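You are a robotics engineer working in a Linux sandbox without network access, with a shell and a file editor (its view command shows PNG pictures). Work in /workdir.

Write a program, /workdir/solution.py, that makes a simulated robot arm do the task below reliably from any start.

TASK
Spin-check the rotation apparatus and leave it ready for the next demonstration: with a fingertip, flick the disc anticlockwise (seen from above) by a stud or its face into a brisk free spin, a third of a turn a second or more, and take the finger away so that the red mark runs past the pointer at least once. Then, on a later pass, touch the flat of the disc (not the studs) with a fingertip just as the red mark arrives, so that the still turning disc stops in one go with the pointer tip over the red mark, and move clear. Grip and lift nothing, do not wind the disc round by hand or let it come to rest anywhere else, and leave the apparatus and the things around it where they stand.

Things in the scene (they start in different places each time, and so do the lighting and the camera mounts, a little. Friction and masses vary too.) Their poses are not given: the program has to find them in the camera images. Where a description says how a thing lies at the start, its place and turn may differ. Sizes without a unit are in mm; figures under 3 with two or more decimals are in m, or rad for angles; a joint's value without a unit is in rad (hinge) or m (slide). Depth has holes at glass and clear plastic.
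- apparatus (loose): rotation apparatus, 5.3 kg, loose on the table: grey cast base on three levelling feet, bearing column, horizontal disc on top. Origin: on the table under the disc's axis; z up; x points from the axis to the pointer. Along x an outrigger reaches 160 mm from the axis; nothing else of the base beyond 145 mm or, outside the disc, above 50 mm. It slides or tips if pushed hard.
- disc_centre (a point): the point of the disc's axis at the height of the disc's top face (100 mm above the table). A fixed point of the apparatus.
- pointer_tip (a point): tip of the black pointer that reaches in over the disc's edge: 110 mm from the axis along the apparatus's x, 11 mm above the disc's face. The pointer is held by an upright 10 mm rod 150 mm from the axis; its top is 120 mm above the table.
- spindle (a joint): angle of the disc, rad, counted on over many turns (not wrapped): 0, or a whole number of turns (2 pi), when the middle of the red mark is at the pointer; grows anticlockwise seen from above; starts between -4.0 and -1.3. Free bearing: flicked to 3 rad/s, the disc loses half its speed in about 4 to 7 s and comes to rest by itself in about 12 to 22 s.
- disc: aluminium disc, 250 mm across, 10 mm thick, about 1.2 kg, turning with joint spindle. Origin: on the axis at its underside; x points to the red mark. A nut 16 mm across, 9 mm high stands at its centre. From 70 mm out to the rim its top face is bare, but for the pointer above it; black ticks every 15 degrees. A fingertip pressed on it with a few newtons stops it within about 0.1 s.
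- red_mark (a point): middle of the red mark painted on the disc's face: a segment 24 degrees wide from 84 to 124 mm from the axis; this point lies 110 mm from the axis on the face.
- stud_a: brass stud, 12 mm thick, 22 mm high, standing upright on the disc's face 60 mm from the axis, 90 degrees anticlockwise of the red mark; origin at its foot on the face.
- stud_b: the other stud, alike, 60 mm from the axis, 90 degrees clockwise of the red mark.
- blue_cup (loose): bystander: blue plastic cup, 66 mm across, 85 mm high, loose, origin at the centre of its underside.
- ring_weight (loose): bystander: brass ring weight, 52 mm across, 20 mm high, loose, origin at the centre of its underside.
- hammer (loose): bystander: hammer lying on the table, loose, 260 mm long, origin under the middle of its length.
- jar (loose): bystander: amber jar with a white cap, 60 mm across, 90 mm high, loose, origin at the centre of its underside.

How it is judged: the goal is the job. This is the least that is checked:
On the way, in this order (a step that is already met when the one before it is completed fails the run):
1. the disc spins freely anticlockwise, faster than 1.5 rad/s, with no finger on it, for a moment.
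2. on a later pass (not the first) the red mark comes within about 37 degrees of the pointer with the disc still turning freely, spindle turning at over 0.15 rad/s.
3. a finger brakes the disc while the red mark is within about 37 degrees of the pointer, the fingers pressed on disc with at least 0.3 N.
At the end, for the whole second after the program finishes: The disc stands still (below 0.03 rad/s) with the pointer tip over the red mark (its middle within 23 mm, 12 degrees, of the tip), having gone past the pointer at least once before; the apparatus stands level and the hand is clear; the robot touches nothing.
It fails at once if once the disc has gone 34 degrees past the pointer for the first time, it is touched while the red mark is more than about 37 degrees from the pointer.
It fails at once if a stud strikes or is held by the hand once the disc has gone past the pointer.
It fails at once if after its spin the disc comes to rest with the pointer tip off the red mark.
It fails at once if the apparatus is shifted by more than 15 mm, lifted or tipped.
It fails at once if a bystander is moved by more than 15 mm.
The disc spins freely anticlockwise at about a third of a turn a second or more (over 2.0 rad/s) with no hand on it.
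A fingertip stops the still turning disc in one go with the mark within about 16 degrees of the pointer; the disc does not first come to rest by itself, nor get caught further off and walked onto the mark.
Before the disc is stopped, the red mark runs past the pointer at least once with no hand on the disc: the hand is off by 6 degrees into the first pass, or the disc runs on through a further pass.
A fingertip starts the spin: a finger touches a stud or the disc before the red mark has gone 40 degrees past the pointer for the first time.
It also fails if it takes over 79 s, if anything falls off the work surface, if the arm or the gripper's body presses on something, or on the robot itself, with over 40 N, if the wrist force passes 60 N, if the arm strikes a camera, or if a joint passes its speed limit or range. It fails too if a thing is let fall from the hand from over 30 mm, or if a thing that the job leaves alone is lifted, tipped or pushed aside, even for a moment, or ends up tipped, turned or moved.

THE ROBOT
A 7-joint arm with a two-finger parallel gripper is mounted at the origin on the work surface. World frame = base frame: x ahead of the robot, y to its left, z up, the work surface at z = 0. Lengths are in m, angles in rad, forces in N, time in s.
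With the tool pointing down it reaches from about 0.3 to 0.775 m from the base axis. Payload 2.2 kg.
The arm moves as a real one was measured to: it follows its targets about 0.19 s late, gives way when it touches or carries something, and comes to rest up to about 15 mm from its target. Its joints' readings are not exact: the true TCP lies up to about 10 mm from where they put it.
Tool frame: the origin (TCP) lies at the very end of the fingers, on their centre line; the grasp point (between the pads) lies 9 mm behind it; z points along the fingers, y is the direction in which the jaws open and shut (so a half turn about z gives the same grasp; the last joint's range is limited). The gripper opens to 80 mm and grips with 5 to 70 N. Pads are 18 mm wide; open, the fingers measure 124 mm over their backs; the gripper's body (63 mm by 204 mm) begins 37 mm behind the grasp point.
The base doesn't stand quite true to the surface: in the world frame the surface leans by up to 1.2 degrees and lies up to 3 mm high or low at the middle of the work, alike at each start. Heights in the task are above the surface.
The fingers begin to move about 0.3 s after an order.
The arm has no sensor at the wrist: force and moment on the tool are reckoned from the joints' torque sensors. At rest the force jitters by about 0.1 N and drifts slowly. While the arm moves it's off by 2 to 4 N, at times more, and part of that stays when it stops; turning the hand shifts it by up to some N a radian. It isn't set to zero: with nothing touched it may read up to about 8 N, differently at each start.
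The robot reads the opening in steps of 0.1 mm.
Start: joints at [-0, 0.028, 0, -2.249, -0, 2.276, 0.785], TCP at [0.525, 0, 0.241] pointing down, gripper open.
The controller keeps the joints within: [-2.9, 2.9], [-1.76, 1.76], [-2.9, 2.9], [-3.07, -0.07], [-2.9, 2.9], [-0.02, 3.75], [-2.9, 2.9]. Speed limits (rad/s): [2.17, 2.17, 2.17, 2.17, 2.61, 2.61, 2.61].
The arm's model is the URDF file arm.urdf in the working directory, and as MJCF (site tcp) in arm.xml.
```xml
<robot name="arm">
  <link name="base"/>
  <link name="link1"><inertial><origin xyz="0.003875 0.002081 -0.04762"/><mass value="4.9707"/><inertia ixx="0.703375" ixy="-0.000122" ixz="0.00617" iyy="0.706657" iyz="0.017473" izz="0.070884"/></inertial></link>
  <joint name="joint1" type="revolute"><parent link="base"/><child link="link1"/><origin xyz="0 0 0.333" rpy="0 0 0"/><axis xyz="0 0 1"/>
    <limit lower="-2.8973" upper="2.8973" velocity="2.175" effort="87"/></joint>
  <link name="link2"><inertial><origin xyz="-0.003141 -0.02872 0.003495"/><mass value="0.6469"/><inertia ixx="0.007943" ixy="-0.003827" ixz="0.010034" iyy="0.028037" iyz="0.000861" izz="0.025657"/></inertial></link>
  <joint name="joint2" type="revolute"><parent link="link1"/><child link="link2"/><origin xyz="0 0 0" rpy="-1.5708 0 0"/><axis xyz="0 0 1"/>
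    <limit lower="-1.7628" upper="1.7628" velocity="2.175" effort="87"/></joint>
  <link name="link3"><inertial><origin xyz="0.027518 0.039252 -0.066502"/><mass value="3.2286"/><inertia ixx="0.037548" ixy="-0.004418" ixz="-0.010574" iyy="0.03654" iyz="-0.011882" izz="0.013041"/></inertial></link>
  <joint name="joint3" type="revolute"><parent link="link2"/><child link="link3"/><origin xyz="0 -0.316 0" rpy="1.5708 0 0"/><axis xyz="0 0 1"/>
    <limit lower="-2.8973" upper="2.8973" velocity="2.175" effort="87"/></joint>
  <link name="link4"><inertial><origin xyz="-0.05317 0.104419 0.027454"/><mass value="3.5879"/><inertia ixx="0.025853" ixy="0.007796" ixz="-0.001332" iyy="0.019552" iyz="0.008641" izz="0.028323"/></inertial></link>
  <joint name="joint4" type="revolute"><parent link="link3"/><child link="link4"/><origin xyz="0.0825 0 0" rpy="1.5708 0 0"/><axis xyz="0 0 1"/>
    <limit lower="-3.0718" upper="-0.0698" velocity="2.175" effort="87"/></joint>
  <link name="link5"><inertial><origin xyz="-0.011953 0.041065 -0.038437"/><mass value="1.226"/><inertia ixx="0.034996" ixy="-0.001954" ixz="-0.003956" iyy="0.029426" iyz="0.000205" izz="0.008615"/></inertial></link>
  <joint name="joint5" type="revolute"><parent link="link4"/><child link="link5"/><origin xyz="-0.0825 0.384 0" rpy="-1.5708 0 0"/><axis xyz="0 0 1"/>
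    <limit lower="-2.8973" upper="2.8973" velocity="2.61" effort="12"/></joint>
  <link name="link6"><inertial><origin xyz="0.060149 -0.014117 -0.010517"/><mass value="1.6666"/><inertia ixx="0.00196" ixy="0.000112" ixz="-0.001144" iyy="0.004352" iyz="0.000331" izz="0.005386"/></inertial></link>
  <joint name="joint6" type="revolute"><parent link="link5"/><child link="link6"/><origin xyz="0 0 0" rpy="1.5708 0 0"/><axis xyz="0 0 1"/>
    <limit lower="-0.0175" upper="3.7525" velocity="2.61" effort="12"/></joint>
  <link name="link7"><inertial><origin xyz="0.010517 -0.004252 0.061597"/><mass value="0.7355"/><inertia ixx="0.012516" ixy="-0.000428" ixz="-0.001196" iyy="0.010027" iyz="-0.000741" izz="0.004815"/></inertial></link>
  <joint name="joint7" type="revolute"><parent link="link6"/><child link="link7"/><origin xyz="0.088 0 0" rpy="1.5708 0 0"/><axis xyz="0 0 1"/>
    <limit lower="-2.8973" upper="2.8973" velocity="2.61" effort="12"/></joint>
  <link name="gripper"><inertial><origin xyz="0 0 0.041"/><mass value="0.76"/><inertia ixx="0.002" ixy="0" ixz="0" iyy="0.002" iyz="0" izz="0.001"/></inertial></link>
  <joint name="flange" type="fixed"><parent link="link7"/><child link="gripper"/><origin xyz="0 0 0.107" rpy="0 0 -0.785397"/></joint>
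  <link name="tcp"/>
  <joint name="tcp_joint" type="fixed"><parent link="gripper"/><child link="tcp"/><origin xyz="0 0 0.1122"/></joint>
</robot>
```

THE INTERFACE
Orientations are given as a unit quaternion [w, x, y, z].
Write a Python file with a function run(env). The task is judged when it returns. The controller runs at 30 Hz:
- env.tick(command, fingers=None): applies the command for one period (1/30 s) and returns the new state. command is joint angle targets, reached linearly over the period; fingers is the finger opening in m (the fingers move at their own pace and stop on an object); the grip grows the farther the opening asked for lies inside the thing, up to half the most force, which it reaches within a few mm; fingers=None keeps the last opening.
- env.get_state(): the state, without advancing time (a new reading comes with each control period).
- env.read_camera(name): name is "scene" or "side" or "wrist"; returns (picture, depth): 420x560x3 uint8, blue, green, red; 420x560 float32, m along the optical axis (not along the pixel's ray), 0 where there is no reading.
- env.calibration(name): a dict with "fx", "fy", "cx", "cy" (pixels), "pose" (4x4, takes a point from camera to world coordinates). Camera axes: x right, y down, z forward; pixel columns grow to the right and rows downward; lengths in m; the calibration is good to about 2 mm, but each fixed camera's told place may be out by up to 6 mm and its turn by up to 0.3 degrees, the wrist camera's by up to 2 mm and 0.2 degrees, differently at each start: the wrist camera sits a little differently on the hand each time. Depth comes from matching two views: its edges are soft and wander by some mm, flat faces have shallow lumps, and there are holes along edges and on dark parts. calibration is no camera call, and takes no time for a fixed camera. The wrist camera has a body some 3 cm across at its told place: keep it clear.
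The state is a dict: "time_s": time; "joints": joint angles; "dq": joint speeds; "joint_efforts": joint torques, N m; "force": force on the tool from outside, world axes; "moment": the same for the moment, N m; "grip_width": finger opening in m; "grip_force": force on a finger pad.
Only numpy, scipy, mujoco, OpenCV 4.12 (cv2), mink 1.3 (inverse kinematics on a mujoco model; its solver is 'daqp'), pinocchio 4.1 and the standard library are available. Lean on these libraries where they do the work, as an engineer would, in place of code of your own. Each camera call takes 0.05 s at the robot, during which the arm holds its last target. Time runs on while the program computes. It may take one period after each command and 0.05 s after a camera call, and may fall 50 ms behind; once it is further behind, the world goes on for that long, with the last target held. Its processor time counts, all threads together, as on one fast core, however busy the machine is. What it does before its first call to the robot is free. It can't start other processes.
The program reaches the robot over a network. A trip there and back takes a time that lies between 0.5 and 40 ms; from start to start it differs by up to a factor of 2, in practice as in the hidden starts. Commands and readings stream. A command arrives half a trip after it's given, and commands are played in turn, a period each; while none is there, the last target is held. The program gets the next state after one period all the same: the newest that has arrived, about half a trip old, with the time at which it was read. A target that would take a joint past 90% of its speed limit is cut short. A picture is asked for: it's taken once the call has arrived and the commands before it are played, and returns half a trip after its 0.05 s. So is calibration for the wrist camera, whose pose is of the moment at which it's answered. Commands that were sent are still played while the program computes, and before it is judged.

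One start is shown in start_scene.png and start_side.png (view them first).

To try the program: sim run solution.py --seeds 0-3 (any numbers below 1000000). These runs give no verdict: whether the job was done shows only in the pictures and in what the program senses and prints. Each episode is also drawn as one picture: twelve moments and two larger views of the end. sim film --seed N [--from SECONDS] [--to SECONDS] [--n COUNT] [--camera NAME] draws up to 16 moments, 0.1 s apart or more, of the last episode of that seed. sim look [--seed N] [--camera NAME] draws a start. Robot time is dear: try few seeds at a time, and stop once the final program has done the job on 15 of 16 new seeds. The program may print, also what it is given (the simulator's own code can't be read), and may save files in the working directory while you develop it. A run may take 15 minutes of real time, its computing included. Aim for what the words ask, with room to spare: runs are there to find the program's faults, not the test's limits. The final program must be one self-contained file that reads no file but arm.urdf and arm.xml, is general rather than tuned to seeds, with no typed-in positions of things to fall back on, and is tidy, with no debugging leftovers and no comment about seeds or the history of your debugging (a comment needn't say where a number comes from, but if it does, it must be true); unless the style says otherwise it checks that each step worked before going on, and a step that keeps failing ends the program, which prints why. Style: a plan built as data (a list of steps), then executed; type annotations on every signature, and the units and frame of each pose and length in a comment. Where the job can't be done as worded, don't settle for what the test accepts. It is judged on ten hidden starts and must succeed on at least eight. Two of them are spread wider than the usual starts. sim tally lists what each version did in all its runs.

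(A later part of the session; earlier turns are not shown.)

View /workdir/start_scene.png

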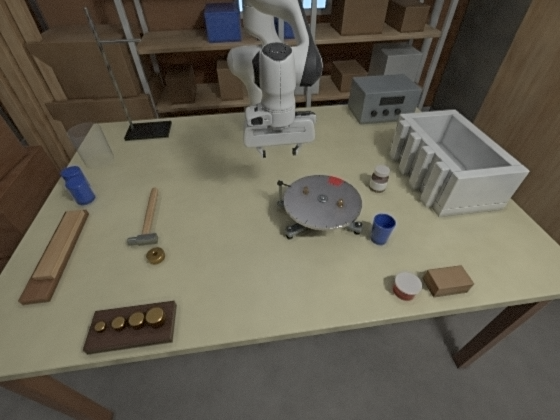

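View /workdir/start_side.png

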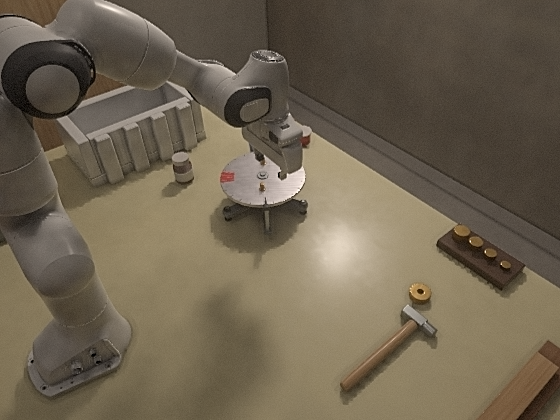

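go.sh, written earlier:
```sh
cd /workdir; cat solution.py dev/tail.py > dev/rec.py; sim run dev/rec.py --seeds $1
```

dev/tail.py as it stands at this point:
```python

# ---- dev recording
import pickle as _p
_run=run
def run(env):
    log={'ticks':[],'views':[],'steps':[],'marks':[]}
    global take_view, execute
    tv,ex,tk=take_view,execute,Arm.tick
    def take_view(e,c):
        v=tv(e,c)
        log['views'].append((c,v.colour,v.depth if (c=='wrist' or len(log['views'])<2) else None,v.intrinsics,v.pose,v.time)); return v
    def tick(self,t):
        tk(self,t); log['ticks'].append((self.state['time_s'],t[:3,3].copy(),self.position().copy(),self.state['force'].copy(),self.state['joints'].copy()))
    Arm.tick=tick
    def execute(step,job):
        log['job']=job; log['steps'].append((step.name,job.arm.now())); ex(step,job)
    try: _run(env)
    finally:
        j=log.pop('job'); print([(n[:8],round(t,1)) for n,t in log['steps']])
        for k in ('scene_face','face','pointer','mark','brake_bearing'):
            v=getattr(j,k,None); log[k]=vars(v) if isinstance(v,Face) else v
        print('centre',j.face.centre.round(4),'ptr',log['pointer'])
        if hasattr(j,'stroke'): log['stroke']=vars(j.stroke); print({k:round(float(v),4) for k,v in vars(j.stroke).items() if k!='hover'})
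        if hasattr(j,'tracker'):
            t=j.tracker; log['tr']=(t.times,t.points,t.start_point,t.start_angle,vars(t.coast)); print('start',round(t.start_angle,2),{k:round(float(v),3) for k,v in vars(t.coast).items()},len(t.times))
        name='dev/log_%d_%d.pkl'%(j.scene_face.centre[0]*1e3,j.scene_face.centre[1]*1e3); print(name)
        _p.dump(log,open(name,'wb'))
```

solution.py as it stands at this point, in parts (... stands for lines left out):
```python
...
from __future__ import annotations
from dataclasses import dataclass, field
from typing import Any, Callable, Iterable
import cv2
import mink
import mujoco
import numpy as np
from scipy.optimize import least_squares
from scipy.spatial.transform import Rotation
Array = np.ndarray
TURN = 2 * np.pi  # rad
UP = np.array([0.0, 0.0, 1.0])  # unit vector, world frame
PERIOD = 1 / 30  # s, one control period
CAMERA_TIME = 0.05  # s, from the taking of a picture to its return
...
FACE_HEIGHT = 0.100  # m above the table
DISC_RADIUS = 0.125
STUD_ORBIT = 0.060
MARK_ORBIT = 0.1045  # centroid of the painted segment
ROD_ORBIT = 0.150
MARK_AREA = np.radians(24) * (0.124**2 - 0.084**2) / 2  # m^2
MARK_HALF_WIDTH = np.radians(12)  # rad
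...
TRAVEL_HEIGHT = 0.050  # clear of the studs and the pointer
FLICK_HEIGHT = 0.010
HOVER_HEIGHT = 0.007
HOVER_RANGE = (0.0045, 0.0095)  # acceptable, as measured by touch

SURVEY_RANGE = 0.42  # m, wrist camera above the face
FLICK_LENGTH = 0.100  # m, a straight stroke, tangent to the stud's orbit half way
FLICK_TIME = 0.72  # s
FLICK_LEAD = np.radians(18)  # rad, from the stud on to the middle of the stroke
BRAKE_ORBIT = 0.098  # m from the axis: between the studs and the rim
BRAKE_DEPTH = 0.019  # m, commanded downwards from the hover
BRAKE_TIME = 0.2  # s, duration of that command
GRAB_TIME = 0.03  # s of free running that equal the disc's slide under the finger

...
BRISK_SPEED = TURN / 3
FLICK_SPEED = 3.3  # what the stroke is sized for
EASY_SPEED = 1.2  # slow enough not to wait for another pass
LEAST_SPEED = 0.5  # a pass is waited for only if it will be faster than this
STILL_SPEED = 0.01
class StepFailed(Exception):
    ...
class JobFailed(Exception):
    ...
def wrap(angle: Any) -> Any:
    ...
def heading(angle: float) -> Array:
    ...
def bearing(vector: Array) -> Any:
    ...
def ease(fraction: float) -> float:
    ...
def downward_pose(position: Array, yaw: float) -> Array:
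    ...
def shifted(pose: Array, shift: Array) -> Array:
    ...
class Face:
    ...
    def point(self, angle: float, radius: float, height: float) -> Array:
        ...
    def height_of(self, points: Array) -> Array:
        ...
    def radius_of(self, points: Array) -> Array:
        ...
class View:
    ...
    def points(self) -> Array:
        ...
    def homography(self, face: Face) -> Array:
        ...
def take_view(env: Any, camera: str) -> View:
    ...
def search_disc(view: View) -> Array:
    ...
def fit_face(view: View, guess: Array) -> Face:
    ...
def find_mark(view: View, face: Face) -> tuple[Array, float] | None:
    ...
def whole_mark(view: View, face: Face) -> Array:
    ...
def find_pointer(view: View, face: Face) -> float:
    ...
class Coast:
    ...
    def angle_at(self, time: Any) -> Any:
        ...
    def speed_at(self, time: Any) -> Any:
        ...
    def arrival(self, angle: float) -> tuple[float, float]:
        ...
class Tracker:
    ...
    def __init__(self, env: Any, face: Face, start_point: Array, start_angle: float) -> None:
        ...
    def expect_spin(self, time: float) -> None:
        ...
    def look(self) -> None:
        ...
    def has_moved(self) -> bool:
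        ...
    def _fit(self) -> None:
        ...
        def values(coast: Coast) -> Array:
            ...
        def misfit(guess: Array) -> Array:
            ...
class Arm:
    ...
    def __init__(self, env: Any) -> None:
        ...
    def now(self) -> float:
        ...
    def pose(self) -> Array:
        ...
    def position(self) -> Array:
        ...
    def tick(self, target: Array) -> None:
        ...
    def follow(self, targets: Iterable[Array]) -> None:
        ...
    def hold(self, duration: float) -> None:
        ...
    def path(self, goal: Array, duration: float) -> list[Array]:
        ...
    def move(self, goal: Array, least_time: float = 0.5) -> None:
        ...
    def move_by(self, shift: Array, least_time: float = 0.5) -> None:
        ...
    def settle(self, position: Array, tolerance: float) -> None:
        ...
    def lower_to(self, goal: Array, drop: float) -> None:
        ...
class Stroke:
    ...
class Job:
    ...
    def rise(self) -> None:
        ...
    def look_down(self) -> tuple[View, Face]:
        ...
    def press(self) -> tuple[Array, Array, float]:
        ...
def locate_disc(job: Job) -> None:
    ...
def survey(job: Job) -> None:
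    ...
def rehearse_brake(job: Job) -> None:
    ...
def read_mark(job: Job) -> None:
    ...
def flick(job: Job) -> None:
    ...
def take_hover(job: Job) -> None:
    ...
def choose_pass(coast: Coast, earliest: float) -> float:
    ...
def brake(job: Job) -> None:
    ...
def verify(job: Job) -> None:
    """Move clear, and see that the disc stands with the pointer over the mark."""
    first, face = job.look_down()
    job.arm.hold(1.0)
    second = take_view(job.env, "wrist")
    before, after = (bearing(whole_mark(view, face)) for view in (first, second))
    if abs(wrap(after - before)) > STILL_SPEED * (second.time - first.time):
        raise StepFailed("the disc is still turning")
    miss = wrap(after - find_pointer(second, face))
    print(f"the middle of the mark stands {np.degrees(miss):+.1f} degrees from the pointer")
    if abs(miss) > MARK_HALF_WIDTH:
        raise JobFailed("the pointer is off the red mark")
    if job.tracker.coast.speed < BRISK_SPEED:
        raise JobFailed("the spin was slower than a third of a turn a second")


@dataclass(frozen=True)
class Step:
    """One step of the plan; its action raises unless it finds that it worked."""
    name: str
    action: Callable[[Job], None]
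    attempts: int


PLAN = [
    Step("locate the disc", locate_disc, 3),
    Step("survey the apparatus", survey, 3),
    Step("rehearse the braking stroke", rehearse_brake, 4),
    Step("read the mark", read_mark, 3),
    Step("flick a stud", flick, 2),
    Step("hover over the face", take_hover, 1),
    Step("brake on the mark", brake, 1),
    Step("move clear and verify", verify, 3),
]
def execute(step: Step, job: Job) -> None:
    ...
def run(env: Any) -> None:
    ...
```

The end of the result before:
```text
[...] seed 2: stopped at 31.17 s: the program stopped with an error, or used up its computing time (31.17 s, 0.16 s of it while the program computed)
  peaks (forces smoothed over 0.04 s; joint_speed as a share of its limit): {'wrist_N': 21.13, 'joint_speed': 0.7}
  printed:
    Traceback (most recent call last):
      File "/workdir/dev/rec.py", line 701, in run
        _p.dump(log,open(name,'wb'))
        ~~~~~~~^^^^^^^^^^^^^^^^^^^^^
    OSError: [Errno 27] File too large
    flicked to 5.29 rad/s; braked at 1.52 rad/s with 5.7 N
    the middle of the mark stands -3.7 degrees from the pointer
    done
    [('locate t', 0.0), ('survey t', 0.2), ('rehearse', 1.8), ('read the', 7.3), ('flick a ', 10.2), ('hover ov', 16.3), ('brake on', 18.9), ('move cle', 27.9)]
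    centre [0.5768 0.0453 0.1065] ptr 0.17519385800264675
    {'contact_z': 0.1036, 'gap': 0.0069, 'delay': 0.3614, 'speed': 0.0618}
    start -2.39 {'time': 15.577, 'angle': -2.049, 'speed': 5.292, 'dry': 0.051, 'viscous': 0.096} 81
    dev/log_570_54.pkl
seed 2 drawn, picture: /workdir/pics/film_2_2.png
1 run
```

```bash
cd /workdir; ls -la dev; rm dev/log_*; sim film --seed 2 --from 14.9 --to 16.4 --n 16 --camera wrist
```

View /workdir/pics/film_2_2.png

```text
total 86312
drwxr-xr-x 2 agent agent     4096 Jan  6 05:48 .
drwxr-xr-x 4 agent agent     4096 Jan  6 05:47 ..
-rw-r--r-- 1 agent agent      643 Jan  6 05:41 a.py
-rw-r--r-- 1 agent agent     2059 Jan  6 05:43 b.py
-rw-r--r-- 1 agent agent     1137 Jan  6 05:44 c.py
-rw-r--r-- 1 agent agent       85 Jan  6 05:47 go.sh
-rw-r--r-- 1 agent agent 67108864 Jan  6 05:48 log_570_54.pkl
-rw-r--r-- 1 agent agent      416 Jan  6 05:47 off.py
-rw-r--r-- 1 agent agent 20049159 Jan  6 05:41 probe.pkl
-rw-r--r-- 1 agent agent     1900 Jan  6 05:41 probe.py
-rw-r--r-- 1 agent agent    31519 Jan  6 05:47 rec.py
-rw-r--r-- 1 agent agent     1518 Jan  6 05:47 tail.py
-rw-r--r-- 1 agent agent  1151531 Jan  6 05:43 w.png
picture: /workdir/pics/part_0_2.png
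```

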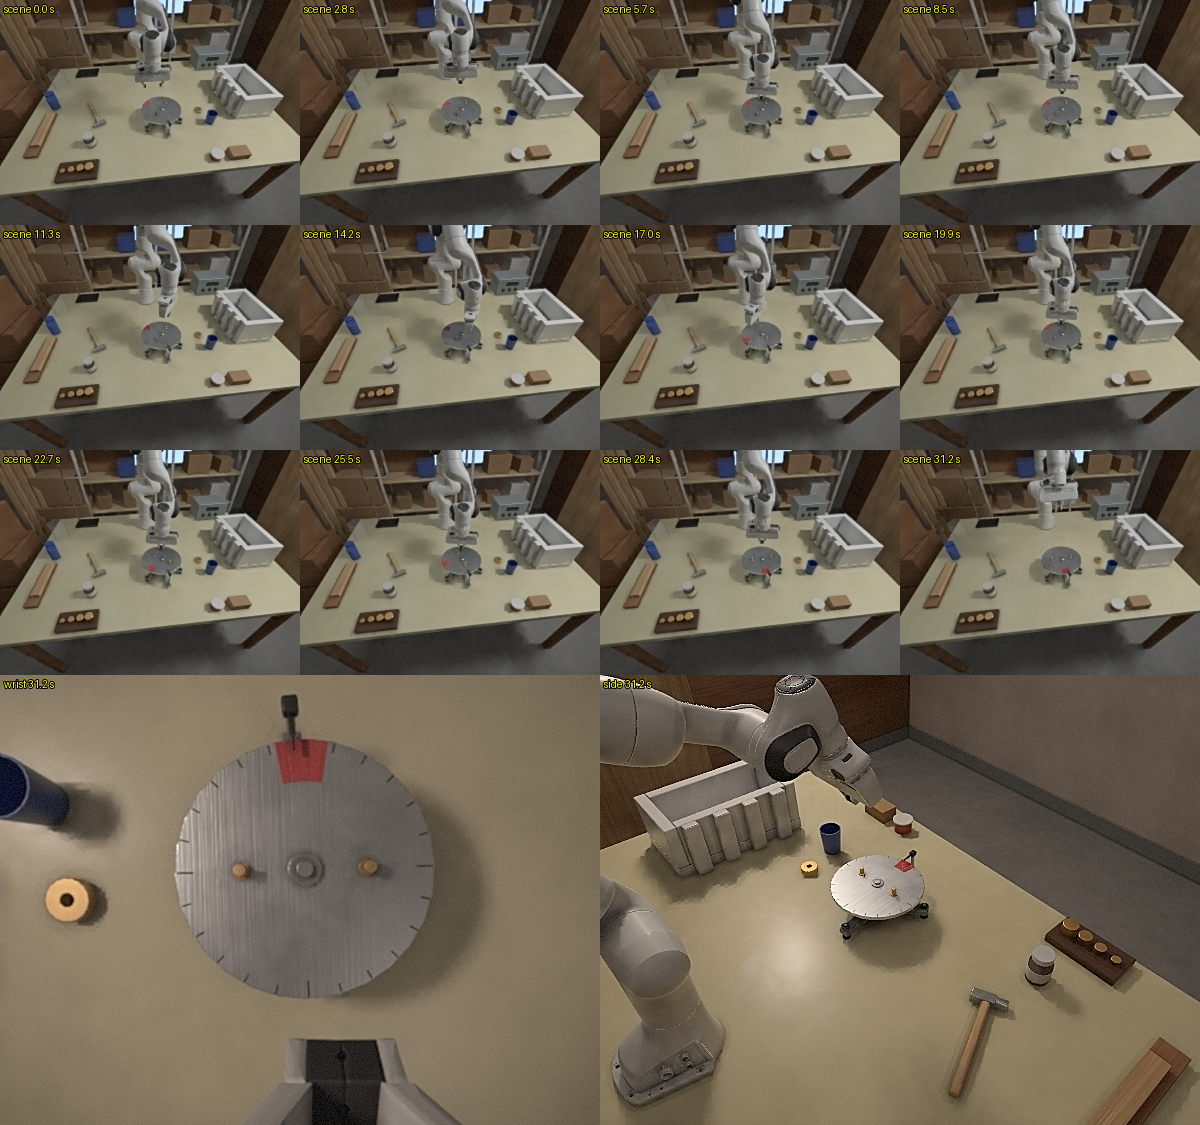

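View /workdir/pics/part_0_2.png

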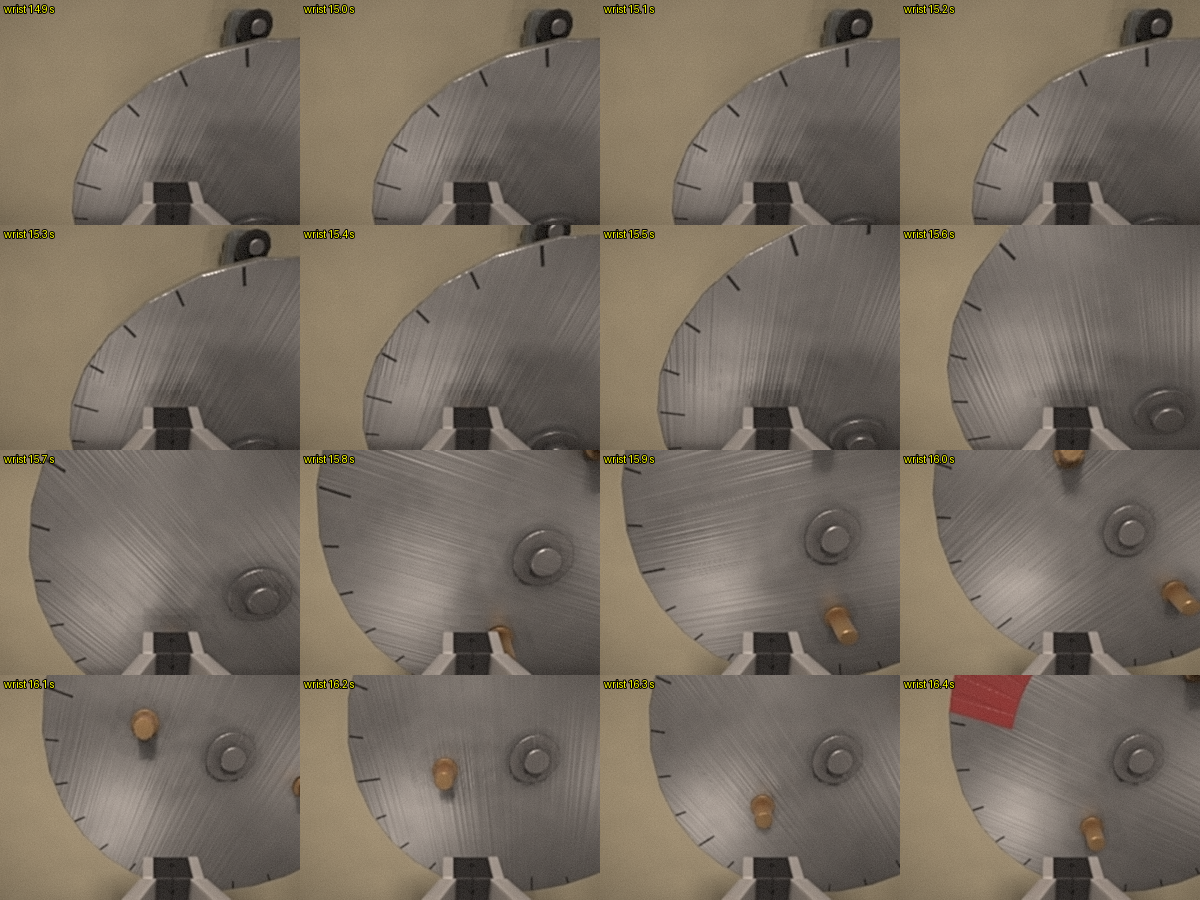

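```bash
cd /workdir; sed -i 's/^FLICK_TIME = 0.72/FLICK_TIME = 0.95/' solution.py
sed -i "s/(c,v.colour,v.depth if/(c,v.colour if (c=='wrist' or len(log['views'])<2) else v.colour[130:290,170:420].copy(),v.depth if/" dev/tail.py
cat > dev/an.py <<'E'
import sys,pickle; sys.path.insert(0,'.')
from solution import *
np.set_printoptions(precision=1,suppress=True,linewidth=200)
L=pickle.load(open(sys.argv[1],'rb')); f=Face(**L['face']); st=dict(L['steps']); print(st)
T=L['ticks']
def show(a,b,step=1):
    for t,c,p,F,q in T[::step]:
        if a<=t<=b: print(f"{t:.2f} cmd h {f.height_of(c)*1e3:5.1f} | h {f.height_of(p)*1e3:5.1f} r {f.radius_of(p)*1e3:5.1f} ang {np.degrees(wrap(bearing(p-f.centre)-L['pointer'])):6.1f}",F)
    print()
ts,pts,p0,a0,c=L['tr']; c=Coast(**c)
if len(sys.argv)>2:
    show(st['read the mark']-2.2,st['read the mark']-.1); show(c.time-.8,c.time+.9); show(st['move clear and verify']-2.2,st['move clear and verify'])
ts=np.array(ts);pts=np.array(pts)
ax=least_squares(lambda c: np.linalg.norm(pts - c, axis=1) - MARK_ORBIT,np.zeros(2)).x
r=np.degrees(wrap(a0+bearing(pts-ax)-bearing(p0-ax)-c.angle_at(ts)))
print('axis',ax*1e3,'rad',(np.linalg.norm(pts-ax,axis=1)*1e3).mean(),(np.linalg.norm(pts-ax,axis=1)*1e3).std());print(r); print(ts-c.time); print(sum(v[0]=='scene' for v in L['views'])-2,len(ts))
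E
bash dev/go.sh 0; python3 dev/an.py $(ls -t dev/log_* | head -1) v
```

```text
seed 0: ran (33.04 s, 0.22 s of it while the program computed)
  peaks (forces smoothed over 0.04 s; joint_speed as a share of its limit): {'wrist_N': 23.47, 'joint_speed': 0.51}
  printed:
    rehearse the braking stroke, attempt 1 of 4: the trial stroke began 9.9 mm above the disc
    flicked to 3.46 rad/s; braked at 1.71 rad/s with 5.9 N
    the middle of the mark stands -0.5 degrees from the pointer
    done
    [('locate t', 0.0), ('survey t', 0.2), ('rehearse', 1.8), ('read the', 13.2), ('flick a ', 16.2), ('hover ov', 21.9), ('brake on', 23.5), ('move cle', 28.4)]
    centre [0.6067 0.002  0.1061] ptr -1.652865412338444
    {'contact_z': 0.1036, 'gap': 0.0075, 'delay': 0.3354, 'speed': 0.0657}
    start -1.82 {'time': 21.233, 'angle': -1.572, 'speed': 3.455, 'dry': 0.082, 'viscous': 0.091} 36
    dev/log_598_7.pkl
seed 0 drawn, picture: /workdir/pics/film_3_0.png
1 run
{'locate the disc': 0.0, 'survey the apparatus': 0.1583, 'rehearse the braking stroke': 1.8, 'read the mark': 13.2167, 'flick a stud': 16.175, 'hover over the face': 21.9, 'brake on the mark': 23.5, 'move clear and verify': 28.4417}
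11.02 cmd h   6.9 | h   9.7 r 100.8 ang  -93.4 [ 1.7  1.8 -4.2]
11.05 cmd h   6.9 | h   9.4 r 100.4 ang  -93.4 [ 1.6  1.7 -3.6]
11.08 cmd h   6.9 | h   9.0 r 100.1 ang  -93.4 [ 0.4  1.4 -4.6]
11.12 cmd h   6.9 | h   8.7 r  99.8 ang  -93.5 [-0.3  0.7 -4.6]
11.15 cmd h   6.9 | h   8.4 r  99.6 ang  -93.5 [-0.1  1.2 -4.1]
11.18 cmd h   6.9 | h   8.1 r  99.4 ang  -93.5 [ 0.3  1.2 -4.7]
11.22 cmd h   6.9 | h   7.9 r  99.3 ang  -93.5 [-0.3  1.4 -5.1]
11.25 cmd h   6.9 | h   7.8 r  99.2 ang  -93.5 [-0.5  1.2 -4.3]
11.28 cmd h   6.9 | h   7.6 r  99.1 ang  -93.5 [-0.8  1.2 -4.7]
11.32 cmd h   6.9 | h   7.6 r  99.0 ang  -93.5 [-0.7  1.1 -4.6]
11.35 cmd h   6.3 | h   7.5 r  99.0 ang  -93.6 [-1.3  1.7 -4.8]
11.38 cmd h   2.9 | h   7.5 r  99.0 ang  -93.6 [-1.3  1.6 -4.4]
11.42 cmd h  -2.6 | h   7.5 r  98.9 ang  -93.6 [-1.   1.4 -4.5]
11.45 cmd h  -8.1 | h   7.5 r  98.9 ang  -93.6 [-0.9  1.5 -4.7]
11.48 cmd h -11.4 | h   7.4 r  98.9 ang  -93.6 [-1.   1.5 -4.7]
11.52 cmd h -12.1 | h   7.1 r  98.7 ang  -93.6 [ 0.1  1.9 -3.1]
11.55 cmd h -12.1 | h   6.1 r  98.4 ang  -93.6 [ 0.8  2.9 -2.7]
11.58 cmd h -12.1 | h   4.5 r  98.2 ang  -93.5 [ 2.3  2.6 -2.1]
11.62 cmd h -12.1 | h   2.3 r  98.1 ang  -93.5 [ 1.3  2.3 -1.4]
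11.65 cmd h -12.1 | h  -0.2 r  98.1 ang  -93.4 [-14.3   2.6  50.5]
11.68 cmd h -12.1 | h   0.1 r  98.0 ang  -93.5 [1.  1.4 1. ]
11.72 cmd h -12.1 | h   0.0 r  97.9 ang  -93.6 [-0.3  1.8  8.7]
11.75 cmd h -12.1 | h   0.0 r  97.9 ang  -93.6 [-1.2  1.4  7.5]
11.78 cmd h -12.1 | h  -0.0 r  97.9 ang  -93.7 [-0.4  1.6  7.2]
11.82 cmd h -12.1 | h  -0.0 r  97.9 ang  -93.7 [-0.4  1.6  7.2]
11.85 cmd h -12.1 | h   0.0 r  97.9 ang  -93.7 [-0.5  1.4  7.4]
11.88 cmd h -12.1 | h   0.0 r  97.9 ang  -93.7 [-0.5  1.5  7.5]
11.92 cmd h -12.1 | h   0.0 r  97.9 ang  -93.7 [-0.1  1.7  7.5]
11.95 cmd h -12.1 | h  -0.0 r  97.9 ang  -93.7 [-0.1  1.8  7.3]
11.98 cmd h -12.1 | h  -0.0 r  97.9 ang  -93.7 [-0.2  1.7  7.5]
12.02 cmd h -12.1 | h  -0.0 r  97.9 ang  -93.7 [-0.2  1.7  7.3]
12.05 cmd h -12.1 | h  -0.0 r  97.9 ang  -93.7 [-0.3  1.7  7.4]
12.08 cmd h -12.1 | h   0.0 r  97.9 ang  -93.7 [-0.2  1.6  7.4]
12.12 cmd h -12.1 | h   0.0 r  97.9 ang  -93.7 [-0.1  1.7  7.3]
12.15 cmd h -12.1 | h   0.0 r  97.9 ang  -93.7 [-0.1  1.7  7.4]
12.18 cmd h -12.1 | h   0.0 r  97.9 ang  -93.7 [-0.2  1.7  7.4]
12.22 cmd h -12.1 | h   0.0 r  97.9 ang  -93.7 [-0.3  1.8  7.3]
12.25 cmd h -12.1 | h   0.0 r  97.9 ang  -93.7 [-0.2  1.8  7.4]
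12.28 cmd h -12.1 | h   0.0 r  97.9 ang  -93.7 [-0.2  1.7  7.4]
12.32 cmd h -12.1 | h  -0.0 r  97.9 ang  -93.7 [-0.2  1.8  7.3]
12.35 cmd h -12.1 | h  -0.0 r  97.9 ang  -93.7 [-0.2  1.8  7.4]
12.38 cmd h -12.1 | h   0.0 r  97.9 ang  -93.7 [-0.3  1.9  7.5]
12.42 cmd h -12.1 | h   0.0 r  97.9 ang  -93.7 [-0.3  1.7  7.3]
12.45 cmd h -12.0 | h   0.0 r  97.9 ang  -93.7 [-0.3  1.7  7.4]
12.48 cmd h -11.8 | h   0.0 r  97.9 ang  -93.7 [-0.2  1.8  7.5]
12.52 cmd h -11.1 | h   0.0 r  97.9 ang  -93.7 [-0.1  1.8  7.3]
12.55 cmd h  -9.9 | h   0.0 r  97.9 ang  -93.7 [-0.2  1.8  7.5]
12.58 cmd h  -8.1 | h   0.0 r  97.9 ang  -93.7 [-0.1  1.8  7.4]
12.62 cmd h  -5.6 | h  -0.0 r  97.9 ang  -93.7 [-0.1  1.8  7.4]
12.65 cmd h  -2.6 | h   0.0 r  97.9 ang  -93.7 [-0.3  1.9  7.3]
12.68 cmd h   1.0 | h   0.0 r  97.9 ang  -93.7 [-0.6  1.8  6.9]
12.72 cmd h   5.0 | h   0.1 r  97.8 ang  -93.7 [-0.2  2.1  5.1]
12.75 cmd h   9.4 | h   0.1 r  97.8 ang  -93.7 [0.1 2.2 3.8]
12.78 cmd h  14.1 | h   0.2 r  97.8 ang  -93.7 [1.2 2.5 1.6]
12.82 cmd h  19.0 | h   0.3 r  97.7 ang  -93.7 [ 2.1  2.5 -1.1]
12.85 cmd h  23.8 | h   0.4 r  97.5 ang  -93.7 [ 3.2  1.8 -3. ]
12.88 cmd h  28.5 | h   0.9 r  96.9 ang  -93.8 [ 1.9  2.  -3.5]
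12.92 cmd h  32.9 | h   1.8 r  95.9 ang  -93.9 [ 0.7  0.  -4.3]
12.95 cmd h  37.0 | h   3.2 r  94.7 ang  -94.0 [ 2.2  0.1 -4.5]
12.98 cmd h  40.6 | h   5.1 r  93.6 ang  -94.2 [ 1.8  1.9 -5.6]
13.02 cmd h  43.6 | h   7.7 r  92.6 ang  -94.3 [ 2.4  0.3 -6.6]
13.05 cmd h  46.0 | h  10.8 r  91.7 ang  -94.4 [ 2.9  2.3 -4.7]
13.08 cmd h  47.8 | h  14.4 r  91.0 ang  -94.5 [ 2.1  3.  -3.4]
13.12 cmd h  49.0 | h  18.4 r  90.3 ang  -94.6 [ 0.8  2.4 -4.3]

20.44 cmd h   8.9 | h   8.6 r  77.8 ang  144.1 [ 1.6  0.7 -3.4]
20.48 cmd h   8.9 | h   8.6 r  77.8 ang  144.1 [ 2.   0.8 -3.6]
20.51 cmd h   8.9 | h   8.6 r  77.8 ang  144.1 [ 2.   0.8 -3.8]
20.54 cmd h   8.9 | h   8.6 r  77.9 ang  144.0 [ 2.1  0.7 -3.6]
20.57 cmd h   8.9 | h   8.6 r  77.9 ang  144.0 [ 2.1  0.9 -3.5]
20.61 cmd h   8.9 | h   8.6 r  77.9 ang  144.0 [ 2.1  1.  -3.6]
20.64 cmd h   8.9 | h   8.6 r  77.9 ang  144.0 [ 2.4  0.8 -4. ]
20.68 cmd h   9.0 | h   8.6 r  77.9 ang  144.0 [ 2.4  1.  -3.9]
20.71 cmd h   9.1 | h   8.6 r  77.9 ang  144.0 [ 2.4  1.3 -4. ]
20.74 cmd h   9.1 | h   8.6 r  77.9 ang  144.0 [ 2.3  1.1 -3.6]
20.77 cmd h   9.2 | h   8.6 r  77.9 ang  144.0 [ 2.3  1.3 -3.6]
20.81 cmd h   9.3 | h   8.6 r  77.9 ang  144.1 [ 1.7  1.1 -3.3]
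20.84 cmd h   9.5 | h   8.5 r  77.9 ang  144.2 [ 2.2  0.3 -3. ]
20.88 cmd h   9.6 | h   8.0 r  77.6 ang  144.5 [ 1.3  1.9 -3.1]
20.91 cmd h   9.8 | h   7.2 r  77.1 ang  145.1 [ 1.   1.8 -5.3]
20.94 cmd h   9.9 | h   6.1 r  76.3 ang  146.0 [ 3.   2.9 -3.4]
20.98 cmd h  10.1 | h   4.8 r  75.2 ang  147.2 [ 2.3  3.4 -2.1]
21.01 cmd h  10.2 | h   3.4 r  73.7 ang  148.9 [ 3.   3.5 -3.6]
21.04 cmd h  10.4 | h   2.0 r  72.0 ang  151.0 [ 2.2 -0.  -3.7]
21.07 cmd h  10.9 | h   0.7 r  70.1 ang  153.7 [ 3.7  3.  -2.4]
21.11 cmd h  12.3 | h   0.1 r  69.0 ang  155.9 [ 6.4  5.7 -2.4]
21.14 cmd h  14.8 | h   0.5 r  68.5 ang  158.2 [ 9.4  6.3 -4.7]
21.18 cmd h  18.6 | h   0.6 r  68.0 ang  161.6 [ 5.3  5.8 -3.4]
21.21 cmd h  23.4 | h   0.7 r  67.5 ang  165.8 [ 6.4  5.7 -1.4]
21.24 cmd h  28.8 | h   0.9 r  66.9 ang  170.6 [ 4.6  4.1 -4.3]
21.27 cmd h  34.4 | h   1.3 r  66.4 ang  176.0 [ 2.8  4.6 -6.2]
21.31 cmd h  39.7 | h   2.0 r  65.8 ang -178.3 [ 1.1  3.5 -4.8]
21.34 cmd h  44.3 | h   3.6 r  65.5 ang -172.7 [ 2.9  2.6 -4.3]
21.38 cmd h  47.8 | h   6.1 r  65.5 ang -167.4 [ 2.6  2.7 -6.2]
21.41 cmd h  50.1 | h   9.6 r  65.8 ang -162.8 [ 2.4  3.2 -5.8]
21.44 cmd h  51.1 | h  14.1 r  66.4 ang -159.2 [-1.2  3.6 -6.6]
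21.48 cmd h  51.4 | h  19.2 r  67.1 ang -156.3 [ 1.5  2.3 -4.1]
21.51 cmd h  51.4 | h  24.6 r  67.7 ang -154.1 [ 0.9  3.4 -5.5]
21.93 cmd h  51.4 | h  48.0 r  72.8 ang -143.2 [ 1.4  2.3 -1.7]
21.97 cmd h  51.3 | h  47.6 r  73.0 ang -143.0 [ 0.1  3.6 -4.1]
22.00 cmd h  51.3 | h  47.4 r  73.1 ang -142.8 [ 0.8  2.6 -3.3]
22.03 cmd h  51.2 | h  47.2 r  73.2 ang -142.6 [ 0.9  3.2 -2.7]
22.07 cmd h  51.1 | h  47.1 r  73.3 ang -142.5 [ 1.7  2.6 -2.1]
22.10 cmd h  50.9 | h  46.9 r  73.4 ang -142.4 [ 1.3  2.3 -2.5]
22.13 cmd h  50.7 | h  46.6 r  73.5 ang -142.0 [ 2.   2.5 -4.2]

26.27 cmd h   6.9 | h   5.0 r  95.4 ang  -92.6 [ 2.1  1.6 -2.6]
26.31 cmd h   6.9 | h   5.0 r  95.5 ang  -92.6 [ 2.2  1.6 -2.7]
26.34 cmd h   6.9 | h   5.0 r  95.5 ang  -92.6 [ 2.1  1.6 -2.7]
26.38 cmd h   6.9 | h   5.0 r  95.5 ang  -92.6 [ 2.2  1.7 -2.6]
26.41 cmd h   6.9 | h   5.0 r  95.5 ang  -92.6 [ 2.   1.6 -2.7]
26.44 cmd h   6.9 | h   5.0 r  95.5 ang  -92.6 [ 2.1  1.6 -2.6]
26.48 cmd h   6.9 | h   5.0 r  95.5 ang  -92.6 [ 2.   1.5 -2.7]
26.51 cmd h   6.9 | h   5.0 r  95.5 ang  -92.6 [ 2.   1.5 -2.6]
26.54 cmd h   6.9 | h   5.0 r  95.5 ang  -92.6 [ 2.1  1.6 -2.6]
26.57 cmd h   6.3 | h   5.0 r  95.5 ang  -92.6 [ 2.   1.5 -2.6]
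26.61 cmd h   2.9 | h   5.0 r  95.5 ang  -92.6 [ 2.1  1.4 -2.7]
26.64 cmd h  -2.6 | h   5.0 r  95.5 ang  -92.6 [ 2.   1.4 -2.8]
26.68 cmd h  -8.1 | h   5.0 r  95.4 ang  -92.6 [ 1.9  1.5 -2.8]
26.71 cmd h -11.4 | h   5.0 r  95.4 ang  -92.6 [ 1.9  1.7 -2.7]
26.74 cmd h -12.1 | h   4.9 r  95.2 ang  -92.6 [ 2.4  0.8 -2.3]
26.77 cmd h -12.1 | h   4.3 r  95.0 ang  -92.7 [ 2.6  0.5 -0.9]
26.81 cmd h -12.1 | h   3.1 r  94.7 ang  -92.8 [ 2.3  1.3 -1.7]
26.84 cmd h -12.1 | h   1.2 r  94.5 ang  -92.8 [ 1.2  0.5 -2. ]
26.88 cmd h -12.1 | h  -0.4 r  94.4 ang  -92.7 [-19.1   3.4  42.2]
26.91 cmd h -12.1 | h   0.0 r  94.3 ang  -92.5 [-0.6  2.1  0.7]
26.94 cmd h -12.1 | h  -0.1 r  94.3 ang  -92.4 [-3.1  3.2  7. ]
26.98 cmd h -12.1 | h  -0.0 r  94.3 ang  -92.5 [-2.7  2.7  6.7]
27.01 cmd h -12.1 | h  -0.0 r  94.3 ang  -92.7 [-1.5  2.8  5.9]
27.04 cmd h -12.1 | h  -0.0 r  94.3 ang  -92.8 [-0.5  2.7  4.6]
27.07 cmd h -12.1 | h   0.0 r  94.3 ang  -93.0 [-0.1  2.4  3.3]
27.11 cmd h -12.1 | h   0.0 r  94.3 ang  -93.0 [0.4 2.3 3.2]
27.14 cmd h -12.1 | h   0.0 r  94.3 ang  -93.1 [-0.1  2.   3.1]
27.18 cmd h -12.1 | h   0.0 r  94.3 ang  -93.1 [0.1 2.4 3.5]
27.21 cmd h -12.1 | h   0.0 r  94.3 ang  -93.1 [-0.1  2.4  3.4]
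27.24 cmd h -12.1 | h   0.0 r  94.3 ang  -93.1 [0.1 2.5 3.6]
27.27 cmd h -12.1 | h   0.0 r  94.3 ang  -93.1 [0.4 2.4 3.3]
27.31 cmd h -12.1 | h   0.0 r  94.3 ang  -93.1 [0.3 2.2 3.1]
27.34 cmd h -12.1 | h   0.0 r  94.3 ang  -93.1 [0.4 2.3 3.2]
27.38 cmd h -12.1 | h   0.0 r  94.3 ang  -93.1 [0.3 2.2 3.2]
27.41 cmd h -12.1 | h   0.0 r  94.3 ang  -93.1 [0.3 2.2 3.5]
27.44 cmd h -12.1 | h   0.0 r  94.3 ang  -93.1 [0.3 2.4 3.3]
27.48 cmd h -12.1 | h   0.0 r  94.3 ang  -93.1 [0.3 2.5 3.4]
27.51 cmd h -12.1 | h   0.0 r  94.3 ang  -93.1 [0.5 2.5 3.4]
27.54 cmd h -12.1 | h   0.0 r  94.3 ang  -93.1 [0.5 2.3 3.4]
27.57 cmd h -12.1 | h   0.0 r  94.3 ang  -93.1 [0.4 2.4 3.4]
27.61 cmd h -12.1 | h   0.0 r  94.3 ang  -93.1 [0.3 2.4 3.4]
27.64 cmd h -12.1 | h   0.0 r  94.3 ang  -93.1 [0.3 2.4 3.2]
27.68 cmd h -12.0 | h   0.0 r  94.3 ang  -93.1 [0.4 2.5 3.3]
27.71 cmd h -11.8 | h   0.0 r  94.3 ang  -93.1 [0.3 2.4 3.4]
27.74 cmd h -11.1 | h   0.0 r  94.3 ang  -93.1 [0.3 2.3 3.2]
27.77 cmd h  -9.9 | h   0.0 r  94.3 ang  -93.1 [0.3 2.3 3.3]
27.81 cmd h  -8.1 | h   0.0 r  94.3 ang  -93.1 [0.4 2.4 3.4]
27.84 cmd h  -5.6 | h   0.0 r  94.3 ang  -93.1 [0.3 2.4 3.3]
27.88 cmd h  -2.6 | h   0.0 r  94.3 ang  -93.1 [0.2 2.4 3.4]
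27.91 cmd h   1.0 | h   0.0 r  94.3 ang  -93.1 [0.3 2.4 3.4]
27.94 cmd h   5.0 | h   0.0 r  94.3 ang  -93.1 [0.  2.3 3.4]
27.98 cmd h   9.4 | h   0.1 r  94.3 ang  -93.1 [-0.1  2.2  2.2]
28.01 cmd h  14.1 | h   0.1 r  94.2 ang  -93.2 [ 0.8  2.5 -0.2]
28.04 cmd h  19.0 | h   0.2 r  94.2 ang  -93.2 [ 2.   2.5 -1.8]
28.07 cmd h  23.8 | h   0.4 r  94.1 ang  -93.2 [ 2.3  2.4 -3.9]
28.11 cmd h  28.5 | h   0.7 r  93.9 ang  -93.2 [ 1.8  2.5 -3.8]
28.14 cmd h  32.9 | h   1.5 r  93.5 ang  -93.2 [ 1.9  3.4 -5.6]
28.18 cmd h  37.0 | h   2.8 r  92.8 ang  -93.3 [ 0.1  2.  -6.6]
28.21 cmd h  40.6 | h   4.8 r  92.0 ang  -93.4 [ 0.4  2.5 -5.1]
28.24 cmd h  43.6 | h   7.3 r  91.4 ang  -93.5 [ 1.5  3.  -7.1]
28.27 cmd h  46.0 | h  10.5 r  90.8 ang  -93.5 [ 0.6  1.1 -4.2]
28.31 cmd h  47.8 | h  14.2 r  90.2 ang  -93.6 [ 1.1  1.4 -4.6]
28.34 cmd h  49.0 | h  18.2 r  89.7 ang  -93.7 [ 3.8  2.4 -5.3]
28.38 cmd h  49.7 | h  22.4 r  89.3 ang  -93.7 [ 3.   3.4 -5.3]
28.41 cmd h  50.0 | h  26.6 r  89.0 ang  -93.8 [ 1.7  1.5 -5.2]
28.44 cmd h  50.0 | h  30.7 r  88.7 ang  -93.8 [ 2.1  3.2 -6.6]

axis [-4.9  1.7] rad 103.2219065024375 0.45492640003934254
[ 0.8 -1.2 -0.6  1.3 -0.6  1.5  0.2 -0.1  0.6 -0.1  1.3  0.2 -0.4 -0.6 -0.7  0.5 -0.6 -0.5 -0.6 -0.3  0.8 -0.3 -0.3 -0.1 -0.3  0.8 -0.2 -0.1 -0.3 -0.3  0.8 -0.3  0.8  0.2  0.  -0.1]
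[0.3 0.4 0.5 0.5 0.6 2.3 2.4 2.4 2.5 2.6 2.7 2.8 2.8 2.9 3.  3.1 3.2 3.2 3.3 3.4 3.5 3.6 3.6 3.7 3.8 3.9 3.9 4.  4.1 4.2 4.2 4.3 4.4 4.5 4.6 5. ]
40 36
```

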